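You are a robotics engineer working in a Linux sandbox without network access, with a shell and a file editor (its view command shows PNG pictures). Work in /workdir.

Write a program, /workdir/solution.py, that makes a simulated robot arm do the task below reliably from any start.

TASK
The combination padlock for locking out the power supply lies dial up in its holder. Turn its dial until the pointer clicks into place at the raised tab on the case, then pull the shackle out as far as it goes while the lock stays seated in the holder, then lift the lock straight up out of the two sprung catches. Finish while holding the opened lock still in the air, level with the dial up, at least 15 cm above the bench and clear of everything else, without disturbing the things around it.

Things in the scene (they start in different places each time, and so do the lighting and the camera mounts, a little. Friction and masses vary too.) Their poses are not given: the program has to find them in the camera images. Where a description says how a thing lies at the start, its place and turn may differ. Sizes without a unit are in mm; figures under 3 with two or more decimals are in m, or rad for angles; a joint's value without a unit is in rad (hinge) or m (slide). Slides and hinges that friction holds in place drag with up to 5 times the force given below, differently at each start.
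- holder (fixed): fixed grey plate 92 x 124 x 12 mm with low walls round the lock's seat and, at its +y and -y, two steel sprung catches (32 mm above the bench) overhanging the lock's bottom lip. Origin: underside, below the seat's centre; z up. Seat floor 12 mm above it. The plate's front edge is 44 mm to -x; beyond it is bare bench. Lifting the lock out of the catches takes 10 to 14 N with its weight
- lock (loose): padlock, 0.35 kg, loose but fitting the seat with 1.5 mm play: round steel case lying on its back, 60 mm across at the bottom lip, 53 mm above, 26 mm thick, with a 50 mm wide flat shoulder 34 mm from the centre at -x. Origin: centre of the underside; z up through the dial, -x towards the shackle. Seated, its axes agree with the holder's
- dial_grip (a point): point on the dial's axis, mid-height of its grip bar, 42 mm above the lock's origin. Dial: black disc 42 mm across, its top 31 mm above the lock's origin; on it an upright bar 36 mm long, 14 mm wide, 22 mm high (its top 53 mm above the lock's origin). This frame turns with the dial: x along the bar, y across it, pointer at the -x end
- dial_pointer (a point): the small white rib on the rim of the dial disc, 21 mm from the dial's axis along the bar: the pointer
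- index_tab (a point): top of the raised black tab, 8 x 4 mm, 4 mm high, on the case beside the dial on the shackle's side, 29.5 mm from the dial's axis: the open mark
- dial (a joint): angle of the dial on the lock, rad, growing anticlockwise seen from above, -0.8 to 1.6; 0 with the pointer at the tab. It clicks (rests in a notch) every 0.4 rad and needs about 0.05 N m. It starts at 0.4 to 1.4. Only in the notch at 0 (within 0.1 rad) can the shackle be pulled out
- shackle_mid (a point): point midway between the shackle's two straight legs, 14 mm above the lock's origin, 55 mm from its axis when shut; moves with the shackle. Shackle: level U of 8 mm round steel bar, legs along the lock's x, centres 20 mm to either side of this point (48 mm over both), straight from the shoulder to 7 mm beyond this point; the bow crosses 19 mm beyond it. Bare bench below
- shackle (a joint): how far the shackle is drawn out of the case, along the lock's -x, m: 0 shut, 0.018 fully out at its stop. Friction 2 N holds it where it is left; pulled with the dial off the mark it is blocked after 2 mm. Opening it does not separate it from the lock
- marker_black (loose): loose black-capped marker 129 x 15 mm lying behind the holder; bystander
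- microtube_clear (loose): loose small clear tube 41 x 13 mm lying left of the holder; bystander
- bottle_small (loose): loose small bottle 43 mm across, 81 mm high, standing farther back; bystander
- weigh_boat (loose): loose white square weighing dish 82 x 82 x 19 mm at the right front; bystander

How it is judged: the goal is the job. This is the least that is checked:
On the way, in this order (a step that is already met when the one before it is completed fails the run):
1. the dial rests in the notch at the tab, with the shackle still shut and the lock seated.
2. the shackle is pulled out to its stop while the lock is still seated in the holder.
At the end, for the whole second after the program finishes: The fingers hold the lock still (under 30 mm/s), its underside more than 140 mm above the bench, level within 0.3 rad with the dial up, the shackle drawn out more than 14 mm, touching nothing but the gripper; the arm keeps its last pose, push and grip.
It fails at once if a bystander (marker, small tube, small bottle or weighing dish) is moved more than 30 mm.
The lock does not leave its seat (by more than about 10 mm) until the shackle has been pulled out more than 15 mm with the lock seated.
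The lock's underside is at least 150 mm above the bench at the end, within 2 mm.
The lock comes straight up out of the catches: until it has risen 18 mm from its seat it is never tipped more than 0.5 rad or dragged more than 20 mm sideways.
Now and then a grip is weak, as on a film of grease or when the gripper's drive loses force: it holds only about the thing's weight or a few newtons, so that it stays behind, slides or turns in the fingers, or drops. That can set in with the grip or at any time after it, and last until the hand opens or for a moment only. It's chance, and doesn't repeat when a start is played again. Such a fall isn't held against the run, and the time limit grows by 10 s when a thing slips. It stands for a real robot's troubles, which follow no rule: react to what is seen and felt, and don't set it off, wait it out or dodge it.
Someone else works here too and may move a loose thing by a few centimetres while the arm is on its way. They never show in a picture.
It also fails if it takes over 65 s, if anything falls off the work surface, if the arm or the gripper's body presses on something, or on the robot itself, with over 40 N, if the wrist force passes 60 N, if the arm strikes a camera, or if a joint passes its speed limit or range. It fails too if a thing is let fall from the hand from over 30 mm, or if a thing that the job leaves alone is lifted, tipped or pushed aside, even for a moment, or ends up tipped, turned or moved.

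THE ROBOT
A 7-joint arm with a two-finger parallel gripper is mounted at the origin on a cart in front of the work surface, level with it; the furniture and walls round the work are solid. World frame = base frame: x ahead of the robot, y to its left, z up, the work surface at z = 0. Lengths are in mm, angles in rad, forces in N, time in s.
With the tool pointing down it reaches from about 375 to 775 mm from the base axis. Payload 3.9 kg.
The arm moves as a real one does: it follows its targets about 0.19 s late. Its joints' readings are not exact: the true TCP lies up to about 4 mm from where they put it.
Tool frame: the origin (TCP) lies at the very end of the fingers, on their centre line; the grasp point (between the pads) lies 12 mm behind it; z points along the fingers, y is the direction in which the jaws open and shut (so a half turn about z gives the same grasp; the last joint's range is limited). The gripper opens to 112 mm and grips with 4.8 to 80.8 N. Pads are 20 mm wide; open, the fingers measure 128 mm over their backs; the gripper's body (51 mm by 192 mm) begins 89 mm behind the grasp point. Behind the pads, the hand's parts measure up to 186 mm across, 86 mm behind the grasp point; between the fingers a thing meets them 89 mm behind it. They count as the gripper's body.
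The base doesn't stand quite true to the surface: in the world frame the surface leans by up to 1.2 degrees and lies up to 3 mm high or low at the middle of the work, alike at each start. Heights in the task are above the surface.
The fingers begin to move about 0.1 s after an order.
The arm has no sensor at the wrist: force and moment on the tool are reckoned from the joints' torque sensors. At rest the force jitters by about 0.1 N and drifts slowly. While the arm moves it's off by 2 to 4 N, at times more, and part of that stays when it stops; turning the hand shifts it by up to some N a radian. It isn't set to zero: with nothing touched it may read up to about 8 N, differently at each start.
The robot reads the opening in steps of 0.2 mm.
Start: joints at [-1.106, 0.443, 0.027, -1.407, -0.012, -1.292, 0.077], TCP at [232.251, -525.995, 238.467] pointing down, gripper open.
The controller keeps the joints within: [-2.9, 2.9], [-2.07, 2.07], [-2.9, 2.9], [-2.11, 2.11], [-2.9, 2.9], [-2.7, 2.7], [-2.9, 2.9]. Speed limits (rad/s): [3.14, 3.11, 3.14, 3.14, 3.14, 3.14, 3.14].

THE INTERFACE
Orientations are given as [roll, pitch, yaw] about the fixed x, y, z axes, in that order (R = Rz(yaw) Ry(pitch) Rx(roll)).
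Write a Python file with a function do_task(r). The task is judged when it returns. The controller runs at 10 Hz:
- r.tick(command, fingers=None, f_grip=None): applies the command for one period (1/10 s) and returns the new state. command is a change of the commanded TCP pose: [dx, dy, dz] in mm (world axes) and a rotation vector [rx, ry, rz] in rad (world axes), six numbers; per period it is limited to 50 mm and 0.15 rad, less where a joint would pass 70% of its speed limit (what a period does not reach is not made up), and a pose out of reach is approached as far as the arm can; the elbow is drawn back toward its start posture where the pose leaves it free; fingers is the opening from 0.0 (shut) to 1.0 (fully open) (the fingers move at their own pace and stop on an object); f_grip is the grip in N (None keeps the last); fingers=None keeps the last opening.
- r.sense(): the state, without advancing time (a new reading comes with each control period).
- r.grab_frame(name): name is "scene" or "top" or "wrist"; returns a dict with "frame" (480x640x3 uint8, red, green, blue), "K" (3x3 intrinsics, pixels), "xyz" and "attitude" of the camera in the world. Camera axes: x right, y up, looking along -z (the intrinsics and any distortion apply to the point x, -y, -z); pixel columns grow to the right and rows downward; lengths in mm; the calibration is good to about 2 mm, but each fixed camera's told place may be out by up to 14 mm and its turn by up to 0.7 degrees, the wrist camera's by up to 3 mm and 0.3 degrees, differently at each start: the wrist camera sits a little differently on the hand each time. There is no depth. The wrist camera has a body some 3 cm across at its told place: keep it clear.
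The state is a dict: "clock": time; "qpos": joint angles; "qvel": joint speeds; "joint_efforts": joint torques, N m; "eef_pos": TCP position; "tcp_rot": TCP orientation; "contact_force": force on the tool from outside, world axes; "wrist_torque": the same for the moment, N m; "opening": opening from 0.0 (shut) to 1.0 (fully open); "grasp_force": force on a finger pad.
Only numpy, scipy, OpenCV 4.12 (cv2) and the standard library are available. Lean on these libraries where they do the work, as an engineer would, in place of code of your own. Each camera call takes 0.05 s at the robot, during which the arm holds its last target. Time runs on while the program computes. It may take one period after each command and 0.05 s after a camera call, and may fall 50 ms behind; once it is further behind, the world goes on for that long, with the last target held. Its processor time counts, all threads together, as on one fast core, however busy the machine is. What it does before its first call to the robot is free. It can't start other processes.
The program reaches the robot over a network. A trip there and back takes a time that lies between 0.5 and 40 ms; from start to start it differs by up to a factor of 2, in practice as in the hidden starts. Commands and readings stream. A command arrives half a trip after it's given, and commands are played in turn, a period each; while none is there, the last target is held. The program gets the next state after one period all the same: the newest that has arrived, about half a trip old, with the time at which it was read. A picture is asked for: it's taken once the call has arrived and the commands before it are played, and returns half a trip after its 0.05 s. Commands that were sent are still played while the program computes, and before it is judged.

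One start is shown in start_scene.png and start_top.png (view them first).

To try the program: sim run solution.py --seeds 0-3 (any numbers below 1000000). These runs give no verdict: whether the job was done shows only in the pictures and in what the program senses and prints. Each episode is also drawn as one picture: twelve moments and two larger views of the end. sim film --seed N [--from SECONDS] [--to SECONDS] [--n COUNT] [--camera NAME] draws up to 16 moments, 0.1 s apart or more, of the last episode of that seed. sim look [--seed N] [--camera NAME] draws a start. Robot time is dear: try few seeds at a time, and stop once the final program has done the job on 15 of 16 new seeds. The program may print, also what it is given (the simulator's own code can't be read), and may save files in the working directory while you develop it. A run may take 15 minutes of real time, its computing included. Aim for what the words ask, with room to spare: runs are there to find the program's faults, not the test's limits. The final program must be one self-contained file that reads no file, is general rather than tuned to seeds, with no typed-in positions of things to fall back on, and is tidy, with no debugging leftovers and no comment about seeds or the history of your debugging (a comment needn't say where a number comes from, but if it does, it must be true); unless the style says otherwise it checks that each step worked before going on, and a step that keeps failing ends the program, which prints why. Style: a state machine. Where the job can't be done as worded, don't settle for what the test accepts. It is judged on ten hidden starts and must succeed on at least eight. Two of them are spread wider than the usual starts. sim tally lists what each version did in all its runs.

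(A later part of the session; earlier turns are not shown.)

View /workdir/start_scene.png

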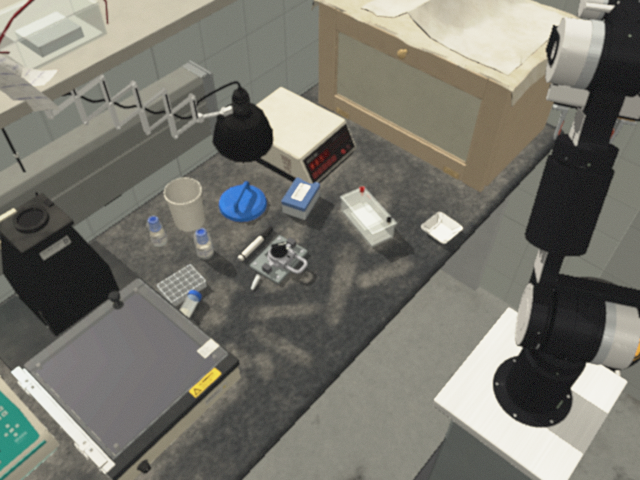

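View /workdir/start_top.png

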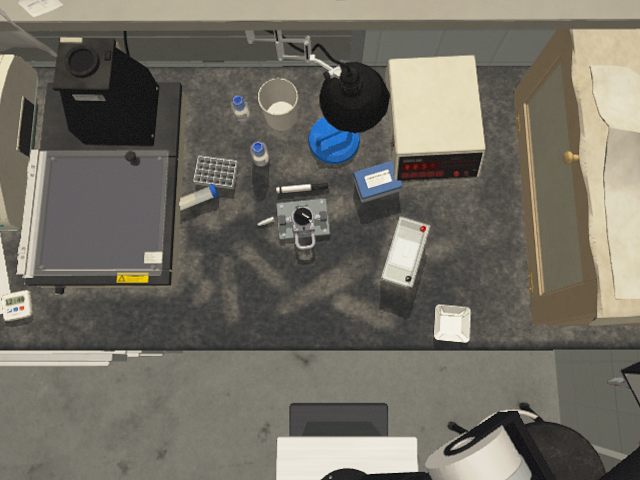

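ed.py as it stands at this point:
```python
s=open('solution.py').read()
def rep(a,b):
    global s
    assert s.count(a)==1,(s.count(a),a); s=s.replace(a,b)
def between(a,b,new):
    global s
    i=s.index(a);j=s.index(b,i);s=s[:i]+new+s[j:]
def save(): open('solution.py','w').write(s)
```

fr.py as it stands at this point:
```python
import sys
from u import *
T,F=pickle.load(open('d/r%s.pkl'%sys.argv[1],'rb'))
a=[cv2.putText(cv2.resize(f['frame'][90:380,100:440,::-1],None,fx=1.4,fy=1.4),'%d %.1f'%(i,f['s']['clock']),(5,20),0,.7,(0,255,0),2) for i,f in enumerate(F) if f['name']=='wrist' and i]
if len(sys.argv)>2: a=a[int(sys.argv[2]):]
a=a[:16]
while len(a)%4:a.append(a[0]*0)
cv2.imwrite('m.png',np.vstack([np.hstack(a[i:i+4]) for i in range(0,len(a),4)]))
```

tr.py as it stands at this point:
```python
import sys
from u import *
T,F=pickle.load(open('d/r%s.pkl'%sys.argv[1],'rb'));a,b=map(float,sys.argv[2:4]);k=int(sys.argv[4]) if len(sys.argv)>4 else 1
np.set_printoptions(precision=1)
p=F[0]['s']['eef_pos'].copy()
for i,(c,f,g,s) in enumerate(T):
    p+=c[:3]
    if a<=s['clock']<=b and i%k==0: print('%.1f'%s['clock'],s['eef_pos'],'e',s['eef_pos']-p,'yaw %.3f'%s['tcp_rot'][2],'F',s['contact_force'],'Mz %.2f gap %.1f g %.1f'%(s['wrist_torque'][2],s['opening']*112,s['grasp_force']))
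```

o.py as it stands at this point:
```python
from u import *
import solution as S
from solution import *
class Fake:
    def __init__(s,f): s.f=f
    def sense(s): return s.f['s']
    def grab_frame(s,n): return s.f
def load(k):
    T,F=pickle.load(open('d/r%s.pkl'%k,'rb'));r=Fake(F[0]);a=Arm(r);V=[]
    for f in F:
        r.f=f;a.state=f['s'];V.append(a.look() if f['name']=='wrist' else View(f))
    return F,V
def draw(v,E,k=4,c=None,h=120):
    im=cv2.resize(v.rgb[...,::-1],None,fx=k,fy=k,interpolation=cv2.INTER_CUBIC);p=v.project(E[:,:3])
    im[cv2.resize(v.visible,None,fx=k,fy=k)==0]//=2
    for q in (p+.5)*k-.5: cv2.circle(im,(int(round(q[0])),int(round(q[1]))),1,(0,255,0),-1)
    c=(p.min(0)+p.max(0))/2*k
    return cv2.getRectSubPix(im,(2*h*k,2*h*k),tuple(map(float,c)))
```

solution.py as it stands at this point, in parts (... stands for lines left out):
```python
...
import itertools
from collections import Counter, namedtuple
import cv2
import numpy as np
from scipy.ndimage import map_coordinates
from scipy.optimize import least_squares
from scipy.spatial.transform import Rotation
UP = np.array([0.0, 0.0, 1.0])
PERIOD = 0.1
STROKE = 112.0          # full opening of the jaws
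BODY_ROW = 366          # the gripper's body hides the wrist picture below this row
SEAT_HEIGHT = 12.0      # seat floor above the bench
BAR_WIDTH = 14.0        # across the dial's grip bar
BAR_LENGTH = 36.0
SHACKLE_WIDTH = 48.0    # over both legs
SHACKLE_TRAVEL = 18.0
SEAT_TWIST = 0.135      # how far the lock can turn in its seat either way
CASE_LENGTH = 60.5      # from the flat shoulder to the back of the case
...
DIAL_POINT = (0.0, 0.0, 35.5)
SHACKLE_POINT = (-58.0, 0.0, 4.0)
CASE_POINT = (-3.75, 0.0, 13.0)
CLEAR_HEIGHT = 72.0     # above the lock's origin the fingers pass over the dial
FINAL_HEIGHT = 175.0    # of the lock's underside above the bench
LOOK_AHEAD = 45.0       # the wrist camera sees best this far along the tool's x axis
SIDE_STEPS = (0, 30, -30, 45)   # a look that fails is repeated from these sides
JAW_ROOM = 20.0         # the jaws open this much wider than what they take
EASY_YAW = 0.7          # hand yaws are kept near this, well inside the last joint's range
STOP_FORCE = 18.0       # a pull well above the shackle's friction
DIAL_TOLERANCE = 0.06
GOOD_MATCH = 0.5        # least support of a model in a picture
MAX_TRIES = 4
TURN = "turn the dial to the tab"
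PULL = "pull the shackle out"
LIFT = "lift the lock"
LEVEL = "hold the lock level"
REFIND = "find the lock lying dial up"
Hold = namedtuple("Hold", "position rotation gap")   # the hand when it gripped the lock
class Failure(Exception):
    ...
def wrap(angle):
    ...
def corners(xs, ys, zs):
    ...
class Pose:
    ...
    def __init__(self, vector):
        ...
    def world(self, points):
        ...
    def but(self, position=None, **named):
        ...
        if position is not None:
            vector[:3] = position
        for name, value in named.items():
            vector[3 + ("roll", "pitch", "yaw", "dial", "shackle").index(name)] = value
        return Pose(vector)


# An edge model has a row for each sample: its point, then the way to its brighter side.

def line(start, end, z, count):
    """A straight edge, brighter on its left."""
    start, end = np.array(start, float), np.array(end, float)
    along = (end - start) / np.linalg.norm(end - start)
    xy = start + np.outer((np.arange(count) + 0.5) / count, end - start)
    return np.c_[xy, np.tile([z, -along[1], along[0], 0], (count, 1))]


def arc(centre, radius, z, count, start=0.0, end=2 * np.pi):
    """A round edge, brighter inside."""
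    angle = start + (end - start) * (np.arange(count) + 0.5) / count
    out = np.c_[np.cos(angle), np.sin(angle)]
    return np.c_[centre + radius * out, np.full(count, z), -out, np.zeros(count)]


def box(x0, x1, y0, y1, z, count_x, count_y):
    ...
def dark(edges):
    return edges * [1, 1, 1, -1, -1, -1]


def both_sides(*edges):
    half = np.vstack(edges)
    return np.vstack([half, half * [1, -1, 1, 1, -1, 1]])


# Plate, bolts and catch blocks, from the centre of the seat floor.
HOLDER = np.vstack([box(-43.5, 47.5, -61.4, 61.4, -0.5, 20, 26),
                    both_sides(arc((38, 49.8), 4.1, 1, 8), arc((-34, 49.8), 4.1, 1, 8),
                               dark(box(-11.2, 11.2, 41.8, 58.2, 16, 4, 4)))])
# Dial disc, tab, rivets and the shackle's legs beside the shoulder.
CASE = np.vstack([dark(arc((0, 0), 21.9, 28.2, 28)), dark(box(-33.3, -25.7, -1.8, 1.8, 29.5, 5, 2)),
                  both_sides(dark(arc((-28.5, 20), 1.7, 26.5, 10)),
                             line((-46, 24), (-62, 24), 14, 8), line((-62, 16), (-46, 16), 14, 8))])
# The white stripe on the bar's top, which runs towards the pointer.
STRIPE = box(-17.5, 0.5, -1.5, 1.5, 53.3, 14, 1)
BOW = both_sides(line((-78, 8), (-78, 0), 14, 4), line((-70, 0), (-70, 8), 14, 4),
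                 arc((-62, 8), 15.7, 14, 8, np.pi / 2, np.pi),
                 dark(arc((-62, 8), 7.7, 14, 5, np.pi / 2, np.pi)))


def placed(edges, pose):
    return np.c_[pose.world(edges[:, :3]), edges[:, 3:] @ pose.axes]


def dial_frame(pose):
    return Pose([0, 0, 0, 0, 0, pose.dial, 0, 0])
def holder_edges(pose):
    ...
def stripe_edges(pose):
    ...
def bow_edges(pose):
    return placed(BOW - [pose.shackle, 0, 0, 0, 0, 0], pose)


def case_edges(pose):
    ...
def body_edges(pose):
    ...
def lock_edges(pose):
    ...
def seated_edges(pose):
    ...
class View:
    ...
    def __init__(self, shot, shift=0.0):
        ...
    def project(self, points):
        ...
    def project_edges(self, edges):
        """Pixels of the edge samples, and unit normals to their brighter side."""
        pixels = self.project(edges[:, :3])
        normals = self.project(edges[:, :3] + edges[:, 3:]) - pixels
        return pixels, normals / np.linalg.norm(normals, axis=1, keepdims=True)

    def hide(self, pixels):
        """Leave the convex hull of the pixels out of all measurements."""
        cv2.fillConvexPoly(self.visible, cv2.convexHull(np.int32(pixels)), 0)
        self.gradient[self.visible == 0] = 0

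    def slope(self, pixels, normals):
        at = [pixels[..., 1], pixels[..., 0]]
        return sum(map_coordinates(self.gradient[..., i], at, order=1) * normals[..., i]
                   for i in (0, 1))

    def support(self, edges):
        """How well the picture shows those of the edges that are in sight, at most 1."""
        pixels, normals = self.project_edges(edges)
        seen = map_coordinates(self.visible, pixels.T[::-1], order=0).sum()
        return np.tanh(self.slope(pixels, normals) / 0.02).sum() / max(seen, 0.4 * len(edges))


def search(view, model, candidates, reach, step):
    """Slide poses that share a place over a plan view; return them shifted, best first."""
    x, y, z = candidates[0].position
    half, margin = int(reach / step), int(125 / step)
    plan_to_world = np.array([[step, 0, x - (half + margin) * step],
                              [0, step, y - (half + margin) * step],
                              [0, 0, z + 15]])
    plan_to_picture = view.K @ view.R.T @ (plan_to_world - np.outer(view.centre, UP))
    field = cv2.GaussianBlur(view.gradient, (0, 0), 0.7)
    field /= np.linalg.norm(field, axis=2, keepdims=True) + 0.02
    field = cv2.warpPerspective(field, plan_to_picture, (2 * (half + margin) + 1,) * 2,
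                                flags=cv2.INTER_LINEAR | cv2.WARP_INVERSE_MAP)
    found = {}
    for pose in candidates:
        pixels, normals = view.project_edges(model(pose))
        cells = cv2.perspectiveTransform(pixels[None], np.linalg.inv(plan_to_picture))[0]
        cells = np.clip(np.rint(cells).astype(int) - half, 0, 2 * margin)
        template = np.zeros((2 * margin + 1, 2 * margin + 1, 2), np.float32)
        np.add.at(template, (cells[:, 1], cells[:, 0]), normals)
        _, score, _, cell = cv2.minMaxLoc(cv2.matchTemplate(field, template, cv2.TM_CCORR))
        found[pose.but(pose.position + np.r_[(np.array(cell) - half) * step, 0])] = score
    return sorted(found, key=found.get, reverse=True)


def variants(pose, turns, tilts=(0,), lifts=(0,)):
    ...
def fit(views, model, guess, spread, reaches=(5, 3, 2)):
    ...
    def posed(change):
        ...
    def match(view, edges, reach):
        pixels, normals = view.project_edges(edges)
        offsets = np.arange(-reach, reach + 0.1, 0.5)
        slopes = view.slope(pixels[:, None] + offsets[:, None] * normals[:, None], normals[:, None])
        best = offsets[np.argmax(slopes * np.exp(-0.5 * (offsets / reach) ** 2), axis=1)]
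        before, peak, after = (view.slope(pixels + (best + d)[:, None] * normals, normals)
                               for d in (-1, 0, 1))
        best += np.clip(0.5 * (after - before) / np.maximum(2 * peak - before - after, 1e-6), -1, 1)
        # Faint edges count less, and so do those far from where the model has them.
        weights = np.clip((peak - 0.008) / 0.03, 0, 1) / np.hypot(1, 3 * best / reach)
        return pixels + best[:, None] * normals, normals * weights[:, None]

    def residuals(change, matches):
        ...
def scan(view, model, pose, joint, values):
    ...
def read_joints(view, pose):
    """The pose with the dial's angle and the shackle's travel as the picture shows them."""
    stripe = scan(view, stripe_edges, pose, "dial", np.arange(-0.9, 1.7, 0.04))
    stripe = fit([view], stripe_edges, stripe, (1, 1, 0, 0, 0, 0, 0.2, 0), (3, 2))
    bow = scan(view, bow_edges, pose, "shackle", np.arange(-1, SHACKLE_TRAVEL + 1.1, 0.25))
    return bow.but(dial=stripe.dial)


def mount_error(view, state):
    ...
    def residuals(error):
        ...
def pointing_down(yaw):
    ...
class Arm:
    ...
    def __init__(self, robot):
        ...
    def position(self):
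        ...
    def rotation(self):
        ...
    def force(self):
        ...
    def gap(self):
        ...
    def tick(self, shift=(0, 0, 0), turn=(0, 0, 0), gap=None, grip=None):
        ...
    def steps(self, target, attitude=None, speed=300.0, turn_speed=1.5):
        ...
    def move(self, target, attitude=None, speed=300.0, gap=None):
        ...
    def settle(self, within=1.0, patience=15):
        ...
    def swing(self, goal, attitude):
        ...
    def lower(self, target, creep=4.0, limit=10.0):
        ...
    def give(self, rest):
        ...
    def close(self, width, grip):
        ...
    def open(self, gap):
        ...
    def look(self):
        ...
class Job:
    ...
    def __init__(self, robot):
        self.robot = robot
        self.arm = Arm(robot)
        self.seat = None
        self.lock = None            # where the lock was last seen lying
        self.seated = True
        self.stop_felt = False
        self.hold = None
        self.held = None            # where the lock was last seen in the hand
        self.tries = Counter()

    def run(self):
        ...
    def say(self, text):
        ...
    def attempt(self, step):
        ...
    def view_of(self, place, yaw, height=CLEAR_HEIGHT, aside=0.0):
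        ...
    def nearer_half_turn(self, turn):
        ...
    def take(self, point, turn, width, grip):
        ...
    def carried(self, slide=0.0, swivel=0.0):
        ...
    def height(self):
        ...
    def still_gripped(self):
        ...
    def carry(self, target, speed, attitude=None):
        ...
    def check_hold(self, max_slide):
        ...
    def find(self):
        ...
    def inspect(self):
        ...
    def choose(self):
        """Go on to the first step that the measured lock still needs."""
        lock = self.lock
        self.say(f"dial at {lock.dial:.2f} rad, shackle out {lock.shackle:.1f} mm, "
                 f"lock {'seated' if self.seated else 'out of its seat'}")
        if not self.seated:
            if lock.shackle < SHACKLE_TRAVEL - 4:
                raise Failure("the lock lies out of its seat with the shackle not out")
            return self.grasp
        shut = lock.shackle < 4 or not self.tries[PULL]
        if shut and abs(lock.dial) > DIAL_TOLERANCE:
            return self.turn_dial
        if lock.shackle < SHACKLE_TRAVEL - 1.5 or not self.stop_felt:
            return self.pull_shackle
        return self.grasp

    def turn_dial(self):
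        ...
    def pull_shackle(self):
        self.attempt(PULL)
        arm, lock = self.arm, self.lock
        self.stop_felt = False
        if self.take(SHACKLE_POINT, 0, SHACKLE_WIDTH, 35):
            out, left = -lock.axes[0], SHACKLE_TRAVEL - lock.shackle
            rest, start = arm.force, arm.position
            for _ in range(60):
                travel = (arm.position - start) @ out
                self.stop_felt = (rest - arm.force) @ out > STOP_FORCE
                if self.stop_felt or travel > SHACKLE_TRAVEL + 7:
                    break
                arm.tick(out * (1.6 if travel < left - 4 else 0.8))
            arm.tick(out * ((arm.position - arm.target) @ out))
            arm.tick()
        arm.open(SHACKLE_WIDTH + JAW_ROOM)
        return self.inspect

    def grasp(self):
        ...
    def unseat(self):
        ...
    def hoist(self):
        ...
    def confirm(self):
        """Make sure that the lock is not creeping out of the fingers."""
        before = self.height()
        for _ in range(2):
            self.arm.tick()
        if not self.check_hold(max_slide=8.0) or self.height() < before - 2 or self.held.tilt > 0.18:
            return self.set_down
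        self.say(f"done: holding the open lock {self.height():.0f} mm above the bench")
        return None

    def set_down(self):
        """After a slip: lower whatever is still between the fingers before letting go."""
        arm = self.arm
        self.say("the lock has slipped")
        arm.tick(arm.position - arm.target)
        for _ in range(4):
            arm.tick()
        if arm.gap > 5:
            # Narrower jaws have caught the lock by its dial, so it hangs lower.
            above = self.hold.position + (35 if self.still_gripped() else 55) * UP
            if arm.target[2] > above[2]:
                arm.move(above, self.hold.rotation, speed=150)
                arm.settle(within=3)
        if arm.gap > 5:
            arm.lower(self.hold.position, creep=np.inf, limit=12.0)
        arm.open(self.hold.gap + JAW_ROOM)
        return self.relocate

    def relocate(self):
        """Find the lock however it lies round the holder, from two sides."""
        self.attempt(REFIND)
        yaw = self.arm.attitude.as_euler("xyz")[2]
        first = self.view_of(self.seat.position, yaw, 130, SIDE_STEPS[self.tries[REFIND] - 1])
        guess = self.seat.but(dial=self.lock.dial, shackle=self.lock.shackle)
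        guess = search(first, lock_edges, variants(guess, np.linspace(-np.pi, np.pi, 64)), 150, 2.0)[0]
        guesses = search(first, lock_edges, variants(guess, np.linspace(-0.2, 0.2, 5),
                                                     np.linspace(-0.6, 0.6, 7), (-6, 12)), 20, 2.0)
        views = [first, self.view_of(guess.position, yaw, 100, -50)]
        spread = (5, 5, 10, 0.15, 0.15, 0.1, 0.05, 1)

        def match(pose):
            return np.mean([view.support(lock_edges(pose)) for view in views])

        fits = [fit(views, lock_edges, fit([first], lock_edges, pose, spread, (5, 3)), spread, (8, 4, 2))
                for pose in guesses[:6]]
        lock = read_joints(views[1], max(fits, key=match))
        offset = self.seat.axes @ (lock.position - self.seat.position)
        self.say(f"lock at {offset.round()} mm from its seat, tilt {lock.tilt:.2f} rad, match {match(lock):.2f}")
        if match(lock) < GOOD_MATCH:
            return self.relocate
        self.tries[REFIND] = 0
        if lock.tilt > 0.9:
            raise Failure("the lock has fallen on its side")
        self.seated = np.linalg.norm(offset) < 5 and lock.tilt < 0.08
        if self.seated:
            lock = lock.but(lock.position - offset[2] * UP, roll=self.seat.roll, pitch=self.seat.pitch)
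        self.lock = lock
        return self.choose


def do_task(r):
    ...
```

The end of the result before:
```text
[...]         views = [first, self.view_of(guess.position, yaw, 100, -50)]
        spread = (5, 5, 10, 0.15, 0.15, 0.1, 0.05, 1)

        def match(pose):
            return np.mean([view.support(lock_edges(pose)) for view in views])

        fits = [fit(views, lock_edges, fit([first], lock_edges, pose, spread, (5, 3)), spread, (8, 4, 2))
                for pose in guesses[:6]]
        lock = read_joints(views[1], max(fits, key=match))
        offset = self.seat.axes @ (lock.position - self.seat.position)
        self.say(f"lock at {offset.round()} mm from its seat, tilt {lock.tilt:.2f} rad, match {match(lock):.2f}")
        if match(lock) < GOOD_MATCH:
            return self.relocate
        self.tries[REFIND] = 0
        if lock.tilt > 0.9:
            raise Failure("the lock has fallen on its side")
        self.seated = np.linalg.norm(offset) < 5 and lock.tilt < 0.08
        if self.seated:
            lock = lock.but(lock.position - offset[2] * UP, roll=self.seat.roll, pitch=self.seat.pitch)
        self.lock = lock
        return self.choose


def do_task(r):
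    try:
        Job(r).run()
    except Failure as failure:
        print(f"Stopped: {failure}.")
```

```bash
cd /workdir; cat > e7.py <<'E'
from ed import *
rep('''        self.say(f"lock at {offset.round()} mm from its seat, tilt {lock.tilt:.2f} rad, match {match(lock):.2f}")
''','''        self.say(f"lock {np.linalg.norm(offset):.0f} mm from its seat, tilt {lock.tilt:.2f} rad, "
                 f"match {match(lock):.2f}")
''')
rep("Make sure that the lock is not creeping out of the fingers.","Make sure that the grip is firm and the lock is not creeping out of it.")
rep('''        if not self.check_hold(max_slide=8.0) or self.height() < before - 2 or self.held.tilt > 0.18:
''','''        firm = self.check_hold(max_slide=8.0) and self.arm.state["grasp_force"] > 10
        if not firm or self.height() < before - 2 or self.held.tilt > 0.18:
''')
rep("Find the lock however it lies round the holder, from two sides.","Find the lock on or round the holder, turned any way and perhaps tipped, in two views.")
save()
E
python3 e7.py; sim run solution.py --seeds 1000-1007 > f1.txt; sed 's/peaks (.*): //' f1.txt | grep -v -e printed -e drawn
```

```text
seed 1000: ran (36.03 s, 0.33 s of it while the program computed)
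  {'wrist_N': 19.26, 'joint_speed': 0.42}
      6.7 s  dial at 1.21 rad, shackle out 1.2 mm, lock seated
     16.2 s  dial at 0.01 rad, shackle out 0.8 mm, lock seated
     25.1 s  dial at 0.01 rad, shackle out 18.8 mm, lock seated
     32.1 s  in the hand: slid 3.3 mm, tilt 0.02 rad, match 0.94
     34.1 s  in the hand: slid 3.2 mm, tilt 0.01 rad, match 0.67
     34.5 s  in the hand: slid 3.2 mm, tilt 0.00 rad, match 0.67
     34.7 s  done: holding the open lock 175 mm above the bench
seed 1001: ran (31.81 s, 0.32 s of it while the program computed)
  {'wrist_N': 18.73, 'joint_speed': 0.4}
      5.3 s  dial at 0.51 rad, shackle out 0.2 mm, lock seated
     12.7 s  dial at 0.01 rad, shackle out 0.2 mm, lock seated
     21.0 s  dial at 0.01 rad, shackle out 18.2 mm, lock seated
     27.9 s  in the hand: slid 0.3 mm, tilt 0.02 rad, match 0.93
     29.9 s  in the hand: slid 0.2 mm, tilt 0.00 rad, match 0.91
     30.3 s  in the hand: slid 0.4 mm, tilt 0.00 rad, match 0.90
     30.5 s  done: holding the open lock 175 mm above the bench
seed 1002: ran (42.9 s, 1.57 s of it while the program computed)
  {'wrist_N': 19.83, 'joint_speed': 0.41}
      5.9 s  dial at 0.45 rad, shackle out 0.5 mm, lock seated
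     13.3 s  dial at 0.01 rad, shackle out 0.2 mm, lock seated
     21.5 s  dial at 0.01 rad, shackle out 18.8 mm, lock seated
     27.6 s  the lock has slipped
     33.4 s  lock 2 mm from its seat, tilt 0.02 rad, match 0.99
     33.4 s  dial at -0.00 rad, shackle out 18.2 mm, lock seated
     39.0 s  in the hand: slid 1.1 mm, tilt 0.03 rad, match 0.91
     41.0 s  in the hand: slid 1.0 mm, tilt 0.00 rad, match 0.91
     41.4 s  in the hand: slid 1.2 mm, tilt 0.00 rad, match 0.92
     41.6 s  done: holding the open lock 175 mm above the bench
seed 1003: ran (33.12 s, 0.2 s of it while the program computed)
  {'wrist_N': 20.92, 'joint_speed': 0.4}
      5.4 s  dial at 0.96 rad, shackle out 0.0 mm, lock seated
     14.0 s  dial at 0.00 rad, shackle out 0.0 mm, lock seated
     22.4 s  dial at 0.00 rad, shackle out 18.2 mm, lock seated
     29.3 s  in the hand: slid -1.1 mm, tilt 0.02 rad, match 0.90
     31.2 s  in the hand: slid -1.2 mm, tilt 0.00 rad, match 0.74
     31.6 s  in the hand: slid -1.1 mm, tilt 0.00 rad, match 0.75
     31.8 s  done: holding the open lock 175 mm above the bench
seed 1004: ran (32.63 s, 0.18 s of it while the program computed)
  {'wrist_N': 20.19, 'joint_speed': 0.4}
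      5.4 s  dial at 0.81 rad, shackle out -0.2 mm, lock seated
     13.8 s  dial at 0.01 rad, shackle out 0.2 mm, lock seated
     21.9 s  dial at 0.01 rad, shackle out 17.8 mm, lock seated
     28.8 s  in the hand: slid 1.0 mm, tilt 0.03 rad, match 0.89
     30.7 s  in the hand: slid 0.9 mm, tilt 0.00 rad, match 0.89
     31.1 s  in the hand: slid 1.0 mm, tilt 0.00 rad, match 0.89
     31.3 s  done: holding the open lock 175 mm above the bench
seed 1005: ran (32.63 s, 0.19 s of it while the program computed)
  {'wrist_N': 19.2, 'joint_speed': 0.39}
      5.5 s  dial at 0.80 rad, shackle out 0.2 mm, lock seated
     13.6 s  dial at 0.01 rad, shackle out 0.2 mm, lock seated
     21.9 s  dial at 0.01 rad, shackle out 17.2 mm, lock seated
     28.8 s  in the hand: slid 0.4 mm, tilt 0.03 rad, match 0.78
     30.7 s  in the hand: slid 0.4 mm, tilt 0.02 rad, match 0.68
     31.1 s  in the hand: slid 0.5 mm, tilt 0.02 rad, match 0.66
     31.3 s  done: holding the open lock 175 mm above the bench
seed 1006: ran (43.67 s, 0.18 s of it while the program computed)
  {'wrist_N': 26.7, 'joint_speed': 0.5}
      5.9 s  dial at 0.80 rad, shackle out -1.0 mm, lock seated
     14.0 s  dial at 0.01 rad, shackle out -0.5 mm, lock seated
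     21.6 s  dial at 0.01 rad, shackle out 15.5 mm, lock seated
     28.7 s  dial at 0.01 rad, shackle out 10.0 mm, lock seated
     35.5 s  dial at 0.00 rad, shackle out 9.0 mm, lock seated
     42.3 s  dial at 0.01 rad, shackle out 9.0 mm, lock seated
    Stopped: could not pull the shackle out in 4 tries.
seed 1007: ran (32.03 s, 0.19 s of it while the program computed)
  {'wrist_N': 21.19, 'joint_speed': 0.42}
      5.7 s  dial at 0.65 rad, shackle out 0.2 mm, lock seated
     13.4 s  dial at 0.01 rad, shackle out 0.0 mm, lock seated
     21.1 s  dial at 0.01 rad, shackle out 18.5 mm, lock seated
     28.2 s  in the hand: slid 2.2 mm, tilt 0.03 rad, match 0.86
     30.2 s  in the hand: slid 1.2 mm, tilt 0.01 rad, match 0.73
     30.5 s  in the hand: slid 1.2 mm, tilt 0.01 rad, match 0.74
     30.7 s  done: holding the open lock 176 mm above the bench
8 run
```

```bash
cd /workdir; grep "1006 drawn" f1.txt; cp pics/film_*_1006.png f6.png; cat solution.py wrap.txt > dev.py; sim run dev.py --seeds 1006 | tee x.txt; k=$(grep -o 'log [0-9]*' x.txt | cut -c5-); python3 fr.py $k; python3 tr.py $k 16 27.5 2
```

View /workdir/m.png

```text
seed 1006 drawn, picture: /workdir/pics/film_50_1006.png
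seed 1006: ran (43.85 s, 0.47 s of it while the program computed)
  peaks (forces smoothed over 0.04 s; joint_speed as a share of its limit): {'wrist_N': 23.52, 'joint_speed': 0.5}
  printed:
      5.8 s  dial at 0.80 rad, shackle out -1.0 mm, lock seated
     13.9 s  dial at 0.01 rad, shackle out -0.5 mm, lock seated
     21.8 s  dial at 0.00 rad, shackle out 15.8 mm, lock seated
     28.9 s  dial at 0.01 rad, shackle out 10.0 mm, lock seated
     35.7 s  dial at 0.00 rad, shackle out 10.0 mm, lock seated
     42.4 s  dial at 0.01 rad, shackle out 8.8 mm, lock seated
    Stopped: could not pull the shackle out in 4 tries.
    log 39210
seed 1006 drawn, picture: /workdir/pics/film_51_1006.png
1 run
16.1 [381.7 274.   31.3] e [ 0.  -0.5  5.2] yaw -0.347 F [2.5 2.7 0.6] Mz 0.39 gap 68.0 g 0.0
16.3 [381.7 274.1  27.1] e [ 0.1 -0.4  3. ] yaw -0.347 F [3.1 3.6 1.4] Mz 0.50 gap 68.0 g 0.0
16.5 [381.8 274.2  25. ] e [ 0.2 -0.3  2.9] yaw -0.347 F [2.6 2.8 0.3] Mz 0.41 gap 68.0 g 0.0
16.7 [381.8 274.2  23.1] e [ 0.1 -0.4  1.1] yaw -0.347 F [2.7 2.9 0.3] Mz 0.44 gap 68.0 g 0.0
16.9 [381.8 274.2  22.8] e [ 0.1 -0.3  0.7] yaw -0.347 F [2.5 2.7 0.4] Mz 0.40 gap 63.0 g 0.0
17.1 [381.7 274.3  22.7] e [ 0.1 -0.3  0.7] yaw -0.347 F [2.3 2.1 0.9] Mz 0.38 gap 47.4 g 15.0
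17.3 [381.7 274.3  22.7] e [ 0.  -0.3  0.6] yaw -0.347 F [2.3 2.2 1. ] Mz 0.37 gap 46.9 g 35.0
17.5 [381.7 274.4  22.7] e [ 0.1 -0.2  0.6] yaw -0.347 F [2.3 2.  1.6] Mz 0.37 gap 46.9 g 35.0
17.7 [381.7 274.4  22.5] e [ 3.  -1.3  0.4] yaw -0.348 F [2.9 4.  3.8] Mz 0.46 gap 46.9 g 35.0
17.9 [381.  274.1  21.8] e [ 5.3 -2.7 -0.3] yaw -0.352 F [6.1 3.8 8.4] Mz 0.65 gap 46.9 g 35.0
18.1 [377.9 275.2  20.9] e [ 5.2 -2.7 -1.2] yaw -0.351 F [ 6.3  3.4 13.3] Mz 0.72 gap 46.9 g 35.0
18.3 [374.6 276.3  20. ] e [ 4.9 -2.6 -2. ] yaw -0.350 F [ 6.   3.6 13.6] Mz 0.72 gap 46.9 g 35.0
18.5 [371.2 277.5  19.9] e [ 4.6 -2.5 -2.2] yaw -0.349 F [ 6.1  4.7 11.3] Mz 0.71 gap 46.9 g 35.0
18.7 [367.8 278.7  19.7] e [ 4.2 -2.4 -2.3] yaw -0.348 F [6.1 4.7 9.9] Mz 0.72 gap 46.9 g 35.0
18.9 [364.7 279.8  19.6] e [ 2.6 -1.9 -2.5] yaw -0.347 F [ 4.7  3.4 10.3] Mz 0.49 gap 46.9 g 35.0
19.1 [363.7 280.4  19.5] e [ 3.1 -1.8 -2.5] yaw -0.348 F [10.4 -1.7  9. ] Mz 0.39 gap 46.9 g 35.0
19.3 [363.6 280.5  19.7] e [ 4.5 -2.2 -2.3] yaw -0.349 F [14.4 -3.   8.2] Mz 0.51 gap 46.9 g 35.0
19.5 [363.5 280.7  19.9] e [ 5.9 -2.6 -2.1] yaw -0.351 F [19.1 -5.4  6.6] Mz 0.61 gap 46.9 g 35.0
19.7 [363.5 280.7  20. ] e [-0.2 -0.3 -2. ] yaw -0.351 F [19.7 -5.3  6.5] Mz 0.61 gap 46.9 g 35.0
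19.9 [362.  279.4  19.9] e [-1.7 -1.6 -2.2] yaw -0.348 F [2.3 1.6 2.2] Mz 0.32 gap 52.1 g 0.0
20.1 [361.1 279.2  20. ] e [-2.6 -1.9 -2. ] yaw -0.346 F [2.9 3.  1.2] Mz 0.47 gap 67.5 g 0.0
20.3 [362.1 280.1  21.9] e [ -1.6  -0.9 -13.7] yaw -0.346 F [1.8 1.7 0.6] Mz 0.28 gap 68.0 g 0.0
20.5 [362.  281.9  35.8] e [ -1.7   0.8 -27.5] yaw -0.348 F [ 3.   2.1 -0.6] Mz 0.46 gap 68.0 g 0.0
20.7 [364.4 280.4  62.1] e [  0.7  -0.7 -24.2] yaw -0.352 F [2.6 1.8 0.8] Mz 0.37 gap 68.0 g 0.0
20.9 [364.7 280.7  83.8] e [-6.3  2.5 -6.2] yaw -0.351 F [0.9 3.  1.5] Mz 0.21 gap 68.0 g 0.0
21.1 [372.1 280.3  92.5] e [-19.8  10.3   2.4] yaw -0.343 F [0.8 3.1 0.6] Mz 0.27 gap 84.5 g 0.0
21.3 [388.9 272.   92.6] e [-3.   2.   2.5] yaw -0.348 F [2.9 3.4 1.2] Mz 0.41 gap 108.7 g 0.0
21.5 [392.6 268.1  91.3] e [ 0.6 -1.9  1.2] yaw -0.351 F [1.9 2.9 0.7] Mz 0.30 gap 112.0 g 0.0
21.7 [392.3 269.1  90.9] e [ 0.3 -0.9  0.9] yaw -0.348 F [1.8 3.3 0.7] Mz 0.31 gap 112.0 g 0.0
22.0 [392.3 269.7  90.7] e [ 5.9 -1.3  0.7] yaw -0.346 F [2.2 3.7 0.8] Mz 0.38 gap 112.0 g 0.0
22.2 [388.  268.2  88.4] e [ 7.2 -3.9 -1.5] yaw -0.344 F [3.  4.2 1.5] Mz 0.50 gap 95.4 g 0.0
22.4 [383.1 269.2  89.8] e [ 2.4 -2.9 -0.1] yaw -0.335 F [2.7 3.5 0.7] Mz 0.47 gap 71.3 g 0.0
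22.6 [381.5 271.   90.4] e [ 0.7 -1.1  0.5] yaw -0.333 F [3.3 1.9 1.1] Mz 0.48 gap 68.0 g 0.0
22.8 [381.  271.6  90.5] e [ 0.3 -0.5  0.6] yaw -0.332 F [3.  2.5 1.7] Mz 0.48 gap 68.0 g 0.0
23.0 [380.8 272.1  90.4] e [-0.  -0.1  4. ] yaw -0.331 F [3.5 2.7 2. ] Mz 0.52 gap 68.0 g 0.0
23.2 [381.3 273.3  89.3] e [ 0.4  1.  12. ] yaw -0.329 F [2.8 2.  2.1] Mz 0.43 gap 68.0 g 0.0
23.4 [380.5 274.2  80.2] e [-0.3  1.8 15.5] yaw -0.328 F [2.5 1.5 2. ] Mz 0.38 gap 68.0 g 0.0
23.6 [380.4 273.3  66.4] e [-0.5  0.7 15.2] yaw -0.330 F [1.  1.4 0.9] Mz 0.17 gap 68.0 g 0.0
23.8 [380.9 272.5  52.6] e [-0.1 -0.2 14. ] yaw -0.331 F [1.9 3.3 0.8] Mz 0.34 gap 68.0 g 0.0
24.0 [381.  272.4  40.2] e [ 0.  -0.5 10.7] yaw -0.332 F [2.8 2.7 1.3] Mz 0.42 gap 68.0 g 0.0
24.2 [381.  272.4  31.2] e [ 0.  -0.5  5.2] yaw -0.332 F [1.2 1.  0.9] Mz 0.17 gap 68.0 g 0.0
24.4 [381.1 272.5  27. ] e [ 0.1 -0.4  3. ] yaw -0.332 F [1.9 1.8 0.8] Mz 0.28 gap 68.0 g 0.0
24.6 [381.2 272.6  24.9] e [ 0.2 -0.3  2.9] yaw -0.332 F [1.6 1.6 1.4] Mz 0.25 gap 68.0 g 0.0
24.8 [381.1 272.6  23. ] e [ 0.1 -0.4  1.1] yaw -0.332 F [2.1 1.6 2.6] Mz 0.30 gap 68.0 g 0.0
25.0 [381.1 272.6  22.7] e [ 0.1 -0.3  0.7] yaw -0.332 F [1.6 2.1 2.9] Mz 0.27 gap 63.0 g 0.0
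25.2 [381.1 272.6  22.6] e [ 0.1 -0.3  0.7] yaw -0.332 F [1.3 2.  3.2] Mz 0.26 gap 47.4 g 15.0
25.4 [381.1 272.6  22.6] e [ 0.1 -0.3  0.7] yaw -0.332 F [1.4 2.  3.1] Mz 0.25 gap 47.1 g 35.0
25.6 [381.1 272.6  22.6] e [ 0.1 -0.3  0.7] yaw -0.332 F [1.4 2.  3.2] Mz 0.25 gap 47.1 g 35.0
25.8 [381.1 272.6  22.6] e [ 1.6 -0.9  0.7] yaw -0.332 F [1.8 2.6 3.9] Mz 0.27 gap 47.1 g 35.0
26.0 [380.9 272.4  22.3] e [ 3.  -1.5  0.3] yaw -0.333 F [1.9 4.5 7.3] Mz 0.37 gap 47.1 g 35.0
26.2 [380.8 272.4  21.9] e [ 4.3 -2.  -0. ] yaw -0.335 F [4.4 3.6 9.5] Mz 0.37 gap 47.1 g 35.0
26.4 [380.2 272.9  21.5] e [ 5.3 -2.1 -0.4] yaw -0.336 F [10.6 -1.   9.5] Mz 0.54 gap 47.1 g 35.0
26.6 [380.  273.4  21.2] e [ 6.6 -2.1 -0.7] yaw -0.336 F [17.5 -6.3  9.3] Mz 0.56 gap 47.1 g 35.1
26.8 [379.9 273.6  20.9] e [ 0.   0.3 -1.1] yaw -0.336 F [21.2 -7.9 10.1] Mz 0.64 gap 47.1 g 35.1
27.0 [380.1 273.4  20.9] e [ 0.2  0.  -1. ] yaw -0.334 F [ 9.6 -0.1 12.5] Mz 0.56 gap 47.1 g 35.0
27.2 [377.4 271.7  20.8] e [-2.4 -1.6 -1.1] yaw -0.332 F [2.4 2.2 0.9] Mz 0.37 gap 63.5 g 0.0
27.4 [378.9 272.2  21.6] e [-1.  -1.1 -4.1] yaw -0.332 F [2.6 2.8 0.9] Mz 0.39 gap 68.0 g 0.0
```

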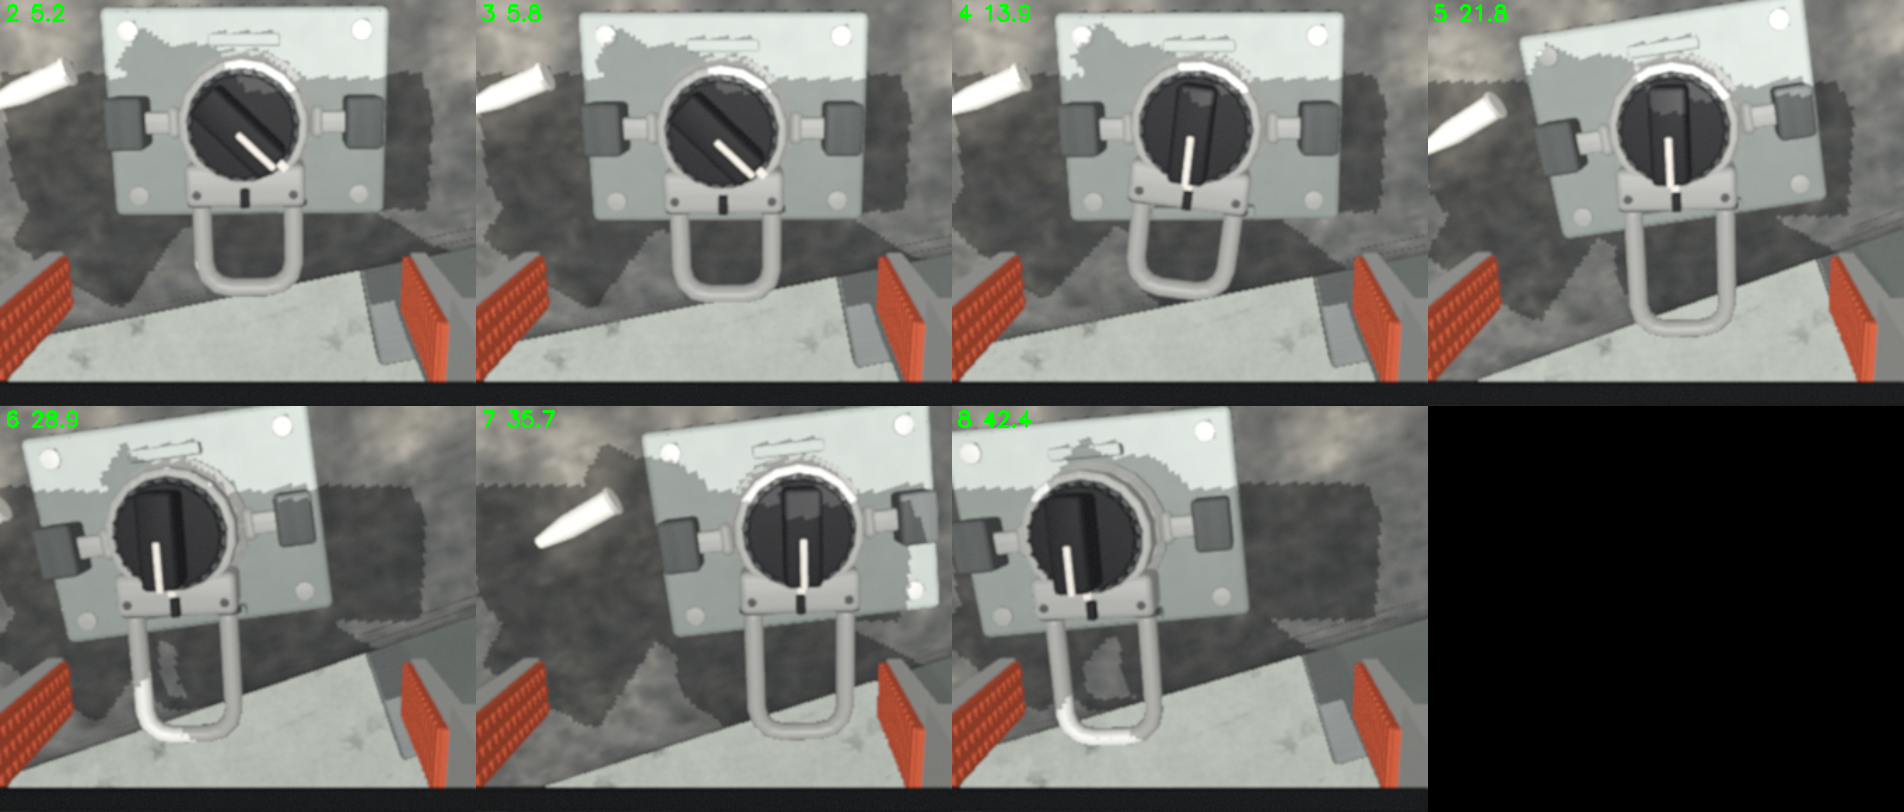

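```bash
cd /workdir; cp solution.py old.py; cat > e8.py <<'E'
from ed import *
rep("# An edge model has a row for each sample: its point, then the way to its brighter side.",
"# An edge model has a row for each sample: its point, the way to its brighter side, and a\n# flag that is set where either side may be the brighter one.")
rep("[z, -along[1], along[0], 0]","[z, -along[1], along[0], 0, 0]")
rep("-out, np.zeros(count)]","-out, np.zeros((count, 2))]")
rep("    return edges * [1, 1, 1, -1, -1, -1]\n","""    return edges * [1, 1, 1, -1, -1, -1, 1]


def on_any_ground(edges):
    return np.c_[edges[:, :6], np.ones(len(edges))]
""")
rep("[1, -1, 1, 1, -1, 1]","[1, -1, 1, 1, -1, 1, 1]")
between("                  both_sides(dark(arc((-28.5","# The white stripe","""                  both_sides(dark(arc((-28.5, 20), 1.7, 26.5, 10)),
                             on_any_ground(line((-46, 24), (-62, 24), 14, 8)),
                             on_any_ground(line((-62, 16), (-46, 16), 14, 8)))])
""")
between("BOW = ","def placed","""# The shackle's bow may be seen against the dark bench or against the bright floor beyond it.
BOW = on_any_ground(both_sides(line((-78, 8), (-78, 0), 14, 6), line((-70, 0), (-70, 8), 14, 6),
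                               arc((-62, 8), 15.7, 14, 8, np.pi / 2, np.pi),
                               arc((-62, 8), 7.7, 14, 5, np.pi / 2, np.pi)))


""")
rep("edges[:, 3:] @ pose.axes]","edges[:, 3:6] @ pose.axes, edges[:, 6]]")
rep("[pose.shackle, 0, 0, 0, 0, 0]","[pose.shackle, 0, 0, 0, 0, 0, 0]")
rep("edges[:, :3] + edges[:, 3:])","edges[:, :3] + edges[:, 3:6])")
between("    def slope(","def search(",'''    def slopes(self, edges, offsets):
        """The brightness slope across each edge sample (rows) at offsets from it in pixels."""
        pixels, normals = self.project_edges(edges)
        at = [pixels[:, [i]] + offsets * normals[:, [i]] for i in (1, 0)]
        slopes = sum(map_coordinates(self.gradient[..., i], at, order=1) * normals[:, [i]] for i in (0, 1))
        return np.where(edges[:, 6:] > 0, np.abs(slopes), slopes)

    def support(self, edges):
        """How well the picture shows those of the edges that are in sight, at most 1."""
        seen = map_coordinates(self.visible, self.project(edges[:, :3]).T[::-1], order=0).sum()
        return np.tanh(self.slopes(edges, 0) / 0.02).sum() / max(seen, 0.4 * len(edges))


def unsigned(vectors):
    """Double the angles of plane vectors, so that opposite ones become alike."""
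    x, y = vectors[..., 0], vectors[..., 1]
    return np.stack([x * x - y * y, 2 * x * y], axis=-1) / (np.hypot(x, y)[..., None] + 1e-6)


''')
rep("""    found = {}
    for pose in candidates:
        pixels, normals = view.project_edges(model(pose))
""","""    field = np.dstack([field, unsigned(field)])
    found = {}
    for pose in candidates:
        edges = model(pose)
        pixels, normals = view.project_edges(edges)
        either = edges[:, 6:]
""")
rep("2 * margin + 1, 2), np.float32)","2 * margin + 1, 4), np.float32)")
rep("cells[:, 0]), normals)","cells[:, 0]),\n                  np.c_[normals * (1 - either), unsigned(normals) * either])")
rep("""        slopes = view.slope(pixels[:, None] + offsets[:, None] * normals[:, None], normals[:, None])
""","        slopes = view.slopes(edges, offsets)\n")
rep("""(view.slope(pixels + (best + d)[:, None] * normals, normals)
                               for d in (-1, 0, 1))""","view.slopes(edges, best[:, None] + [-1, 0, 1]).T")
rep("""    bow = scan(view, bow_edges, pose, "shackle", np.arange(-1, SHACKLE_TRAVEL + 1.1, 0.25))
""","""    bow = scan(view, bow_edges, pose, "shackle", np.arange(-1, SHACKLE_TRAVEL + 1.1, 0.25))
    bow = fit([view], bow_edges, bow, (0, 0, 0, 0, 0, 0, 0, 1), (2,))
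""")
rep("""        if lock.shackle < SHACKLE_TRAVEL - 1.5 or not self.stop_felt:
            return self.pull_shackle
        return self.grasp
""","""        if self.stops_felt >= 1 and lock.shackle > SHACKLE_TRAVEL - 1.5:
            return self.grasp
        # Where the picture disagrees, a full stroke that twice ended at a hard stop decides.
        if self.stops_felt >= 2 and self.drawn > SHACKLE_TRAVEL - 1 and abs(lock.dial) < DIAL_TOLERANCE:
            self.lock = lock.but(shackle=SHACKLE_TRAVEL)
            return self.grasp
        return self.pull_shackle
""")
rep("""        self.seated = True
        self.stop_felt = False
""","""        self.seated = True
        self.stops_felt = 0         # pulls in a row that ended at a hard stop
        self.drawn = 0.0            # how far the hand has moved in all pulls
""")
rep("""        self.stop_felt = False
""","")
rep("""                self.stop_felt = (rest - arm.force) @ out > STOP_FORCE
                if self.stop_felt or""","""                stopped = (rest - arm.force) @ out > STOP_FORCE
                if stopped or""")
rep("""            arm.tick(out * ((arm.position""","""            self.stops_felt = self.stops_felt + 1 if stopped else 0
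            self.drawn += travel
            arm.tick(out * ((arm.position""")
rep("""        self.say("the lock has slipped")
""","""        self.say("the lock has slipped")
        self.stops_felt = 1         # a fall may push the shackle in, so it must be checked anew
""")
save()
E
python3 e8.py; cat > t6.py <<'E'
# every recorded run: re-measure the find and inspect pictures with the new vision
from o import *
import time
for p in sorted(glob.glob('d/r*pkl')):
    k=p[3:-4];F,V=load(k);v=V[1];t=time.time()
    mid=v.centre+v.R[:,2]*(12-v.centre[2])/v.R[2,2]
    s=search(v,seated_edges,variants(Pose(np.r_[mid,np.zeros(5)]),np.linspace(-1.5,1.5,31)),380,2.5)[0];t=time.time()-t
    s=fit([v],seated_edges,s,(5,5,0,0,0,.1,0,0),(2,1));o='%s %.2fs top %.2f'%(k,t,v.support(seated_edges(s)))
    v=V[2];s=search(v,seated_edges,variants(s,np.linspace(-.09,.09,7)),60,1.5)[0];s=fit([v],seated_edges,s,(3,3,5,.005,.005,.05,0,0),(6,4,2))
    o+=' %s %.2f'%(s.position.round(),v.support(seated_edges(s)))
    for f,v in list(zip(F,V))[3:9]:
        if f['s']['opening']<.95:break
        s=fit([v],holder_edges,s,(3,3,3,0,0,.03,0,0))
        l=search(v,case_edges,variants(s,np.linspace(-.28,.28,15)),5,1.)[0];l=read_joints(v,fit([v],case_edges,l,(2,2,0,0,0,.06,0,0),(3,2)))
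        o+=' | %.2f %.1f (%.2f %.2f)'%(l.dial,l.shackle,v.support(case_edges(l)),v.support(bow_edges(l)))
    print(o)
E
python3 t6.py
```

```text
33632 0.37s top 0.91 [558.  70.  15.] 0.91 | 0.65 0.5 (1.00 1.00) | 0.01 0.4 (0.95 1.00) | 0.01 18.6 (0.97 1.00)
34212 0.38s top 0.94 [593. 200.  18.] 0.89 | 1.20 0.5 (0.97 1.00) | 0.01 0.5 (0.91 1.00) | 0.01 18.6 (0.94 1.00)
34326 0.39s top 0.92 [466. 233.  17.] 0.89 | 0.80 0.3 (0.96 1.00) | 0.80 0.0 (0.97 1.00) | 0.80 0.1 (0.97 1.00) | 0.81 -0.3 (0.95 1.00)
34428 0.39s top 0.91 [516.  39.  15.] 0.90 | 0.80 0.5 (0.98 1.00) | 0.00 0.3 (0.94 1.00) | 0.00 18.6 (0.95 1.00)
34435 0.39s top 0.89 [601.  46.  15.] 0.92 | 0.51 0.6 (0.96 1.00) | 0.01 0.7 (0.93 1.00) | 0.01 18.6 (0.96 1.00)
34533 0.38s top 0.99 [512. 186.  18.] 0.92 | 1.14 0.8 (0.99 1.00) | 0.00 0.8 (0.96 1.00) | 0.00 18.2 (0.96 1.00)
34616 0.39s top 0.93 [508. 257.  17.] 0.91 | 0.80 0.5 (0.97 1.00) | 0.00 0.3 (0.96 1.00) | 0.01 18.6 (0.97 1.00)
34890 0.38s top 0.91 [504. 185.  17.] 0.91 | 1.20 0.4 (0.99 1.00) | 0.00 0.4 (0.94 1.00) | 0.01 18.3 (0.97 1.00)
34957 0.39s top 0.88 [535. 105.  16.] 0.92 | 0.50 0.4 (0.99 1.00) | 0.01 0.5 (0.96 1.00) | 0.01 18.3 (0.97 1.00)
35421 0.39s top 0.94 [611. 130.  17.] 0.91 | 1.20 0.3 (1.00 1.00) | 1.19 0.3 (0.98 1.00) | 1.21 -0.1 (1.00 1.00) | 1.21 -0.3 (0.95 1.00)
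35472 0.39s top 0.94 [517. 192.  17.] 0.87 | 0.81 0.4 (0.98 1.00) | 0.01 0.3 (0.96 1.00) | 0.01 18.4 (0.97 1.00)
35619 0.39s top 0.94 [600.  81.  16.] 0.91 | 0.40 0.1 (0.99 1.00) | 0.00 0.3 (0.95 1.00) | 0.00 18.3 (0.96 1.00)
35673 0.38s top 0.91 [519.  78.  15.] 0.92 | 1.20 0.3 (1.00 1.00) | 0.01 0.1 (0.94 1.00) | 0.01 18.4 (0.96 1.00)
36038 0.38s top 0.89 [576.  94.  16.] 0.93 | 1.20 -0.1 (1.00 1.00) | 0.00 0.1 (0.95 1.00) | 0.00 18.3 (0.96 1.00)
36131 0.39s top 0.92 [494. 118.  16.] 0.92 | 0.40 0.3 (0.98 1.00) | 0.40 0.3 (0.98 1.00) | 0.00 0.3 (0.97 1.00) | 0.00 18.3 (0.98 1.00)
36148 0.39s top 0.91 [489.  82.  15.] 0.89 | 0.65 0.5 (1.00 1.00) | 0.01 0.5 (0.94 1.00) | 0.01 18.4 (0.95 1.00)
36225 0.39s top 0.92 [462. 146.  16.] 0.93 | 1.20 0.3 (1.00 1.00) | 0.00 0.3 (0.97 1.00) | 0.01 18.1 (0.97 1.00)
36703 0.38s top 0.89 [449. 186.  17.] 0.91 | 1.20 0.4 (0.99 1.00) | 0.01 0.4 (0.95 1.00) | 0.00 18.2 (0.96 1.00)
36838 0.38s top 0.91 [562. 199.  16.] 0.90 | 0.80 0.3 (0.98 1.00) | 0.01 0.4 (0.96 1.00) | 0.01 18.7 (0.96 1.00)
36863 0.39s top 0.92 [461. 182.  17.] 0.90 | 0.40 0.5 (1.00 1.00) | 0.01 0.6 (0.96 1.00) | 0.01 18.5 (0.96 1.00)
36908 0.40s top 0.93 [474. 110.  16.] 0.93 | 0.80 0.4 (0.98 1.00) | 0.01 0.4 (0.96 1.00) | 0.01 18.4 (0.96 1.00)
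37097 0.38s top 0.85 [619.  93.  16.] 0.89 | 1.20 0.1 (0.99 1.00) | 0.01 0.1 (0.95 1.00) | 0.00 18.1 (0.95 1.00)
37099 0.38s top 0.90 [647.  67.  15.] 0.88 | 0.46 0.4 (0.98 1.00) | 0.00 0.4 (0.94 1.00) | 0.00 18.2 (0.95 1.00)
37127 0.39s top 0.93 [541.  35.  15.] 0.89 | 1.20 0.6 (0.95 1.00) | -0.00 0.6 (0.92 1.00) | -0.00 18.6 (0.91 1.00)
37235 0.39s top 0.94 [489. 212.  18.] 0.89 | 0.80 0.3 (0.98 1.00) | 0.00 0.3 (0.95 1.00) | 0.01 18.2 (0.97 1.00) | -0.01 18.3 (0.99 1.00) | -0.01 18.0 (1.00 1.00)
37257 0.40s top 0.85 [646. 109.  17.] 0.91 | 0.65 0.1 (1.00 1.00) | 0.00 0.1 (0.95 1.00) | 0.01 5.1 (0.96 1.00) | 0.00 18.1 (0.98 1.00)
37292 0.39s top 0.90 [603. 214.  18.] 0.90 | 0.81 0.5 (0.97 1.00) | 0.01 0.3 (0.95 1.00) | 0.01 18.1 (0.97 1.00)
37329 0.40s top 0.90 [505. 135.  16.] 0.91 | 0.49 0.5 (0.97 1.00) | 0.01 0.6 (0.94 1.00) | 0.01 18.5 (0.97 1.00)
37414 0.41s top 0.91 [549.  64.  15.] 0.90 | 0.56 0.8 (0.93 1.00) | 0.00 0.8 (0.94 1.00) | 0.01 0.8 (0.92 1.00) | 0.11 0.7 (0.96 1.00) | 0.08 18.1 (0.94 1.00) | 0.08 18.1 (0.93 1.00)
37502 0.42s top 0.93 [469.  92.  15.] 0.92 | 0.81 0.3 (0.98 1.00) | 0.01 0.3 (0.94 1.00) | 0.01 18.3 (0.95 1.00)
37506 0.41s top 0.94 [554. 132.  16.] 0.90 | 1.20 0.5 (0.98 1.00) | 0.00 0.4 (0.95 1.00) | 0.00 18.4 (0.97 1.00)
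37620 0.40s top 0.89 [499.  68.  16.] 0.91 | 1.20 -0.1 (0.99 1.00) | -0.01 0.1 (0.96 1.00) | -0.01 18.0 (0.95 1.00)
38089 0.43s top 0.89 [622. 140.  17.] 0.87 | 0.40 0.5 (0.98 1.00) | 0.40 0.2 (0.96 1.00) | 0.41 0.0 (1.00 1.00) | 0.41 0.0 (0.97 1.00)
38188 0.41s top 0.89 [516. 120.  16.] 0.92 | 0.67 0.3 (1.00 1.00) | 0.01 0.3 (0.96 1.00) | 0.01 18.4 (0.97 1.00)
38241 0.42s top 0.89 [610. 100.  16.] 0.93 | 1.20 0.4 (1.00 1.00) | -0.00 0.4 (0.95 1.00) | -0.00 18.1 (0.95 1.00)
38694 0.42s top 0.88 [563.  74.  16.] 0.89 | 0.41 0.4 (1.00 1.00) | 0.01 0.3 (0.95 1.00) | 0.01 18.3 (0.97 1.00)
39210 0.42s top 0.94 [434. 254.  18.] 0.91 | 0.80 0.1 (0.98 0.99) | 0.01 0.5 (0.96 0.99) | 0.00 18.4 (0.97 0.93) | 0.01 18.3 (0.97 0.94) | 0.00 18.3 (0.96 0.95) | 0.01 18.6 (0.99 0.97)
```

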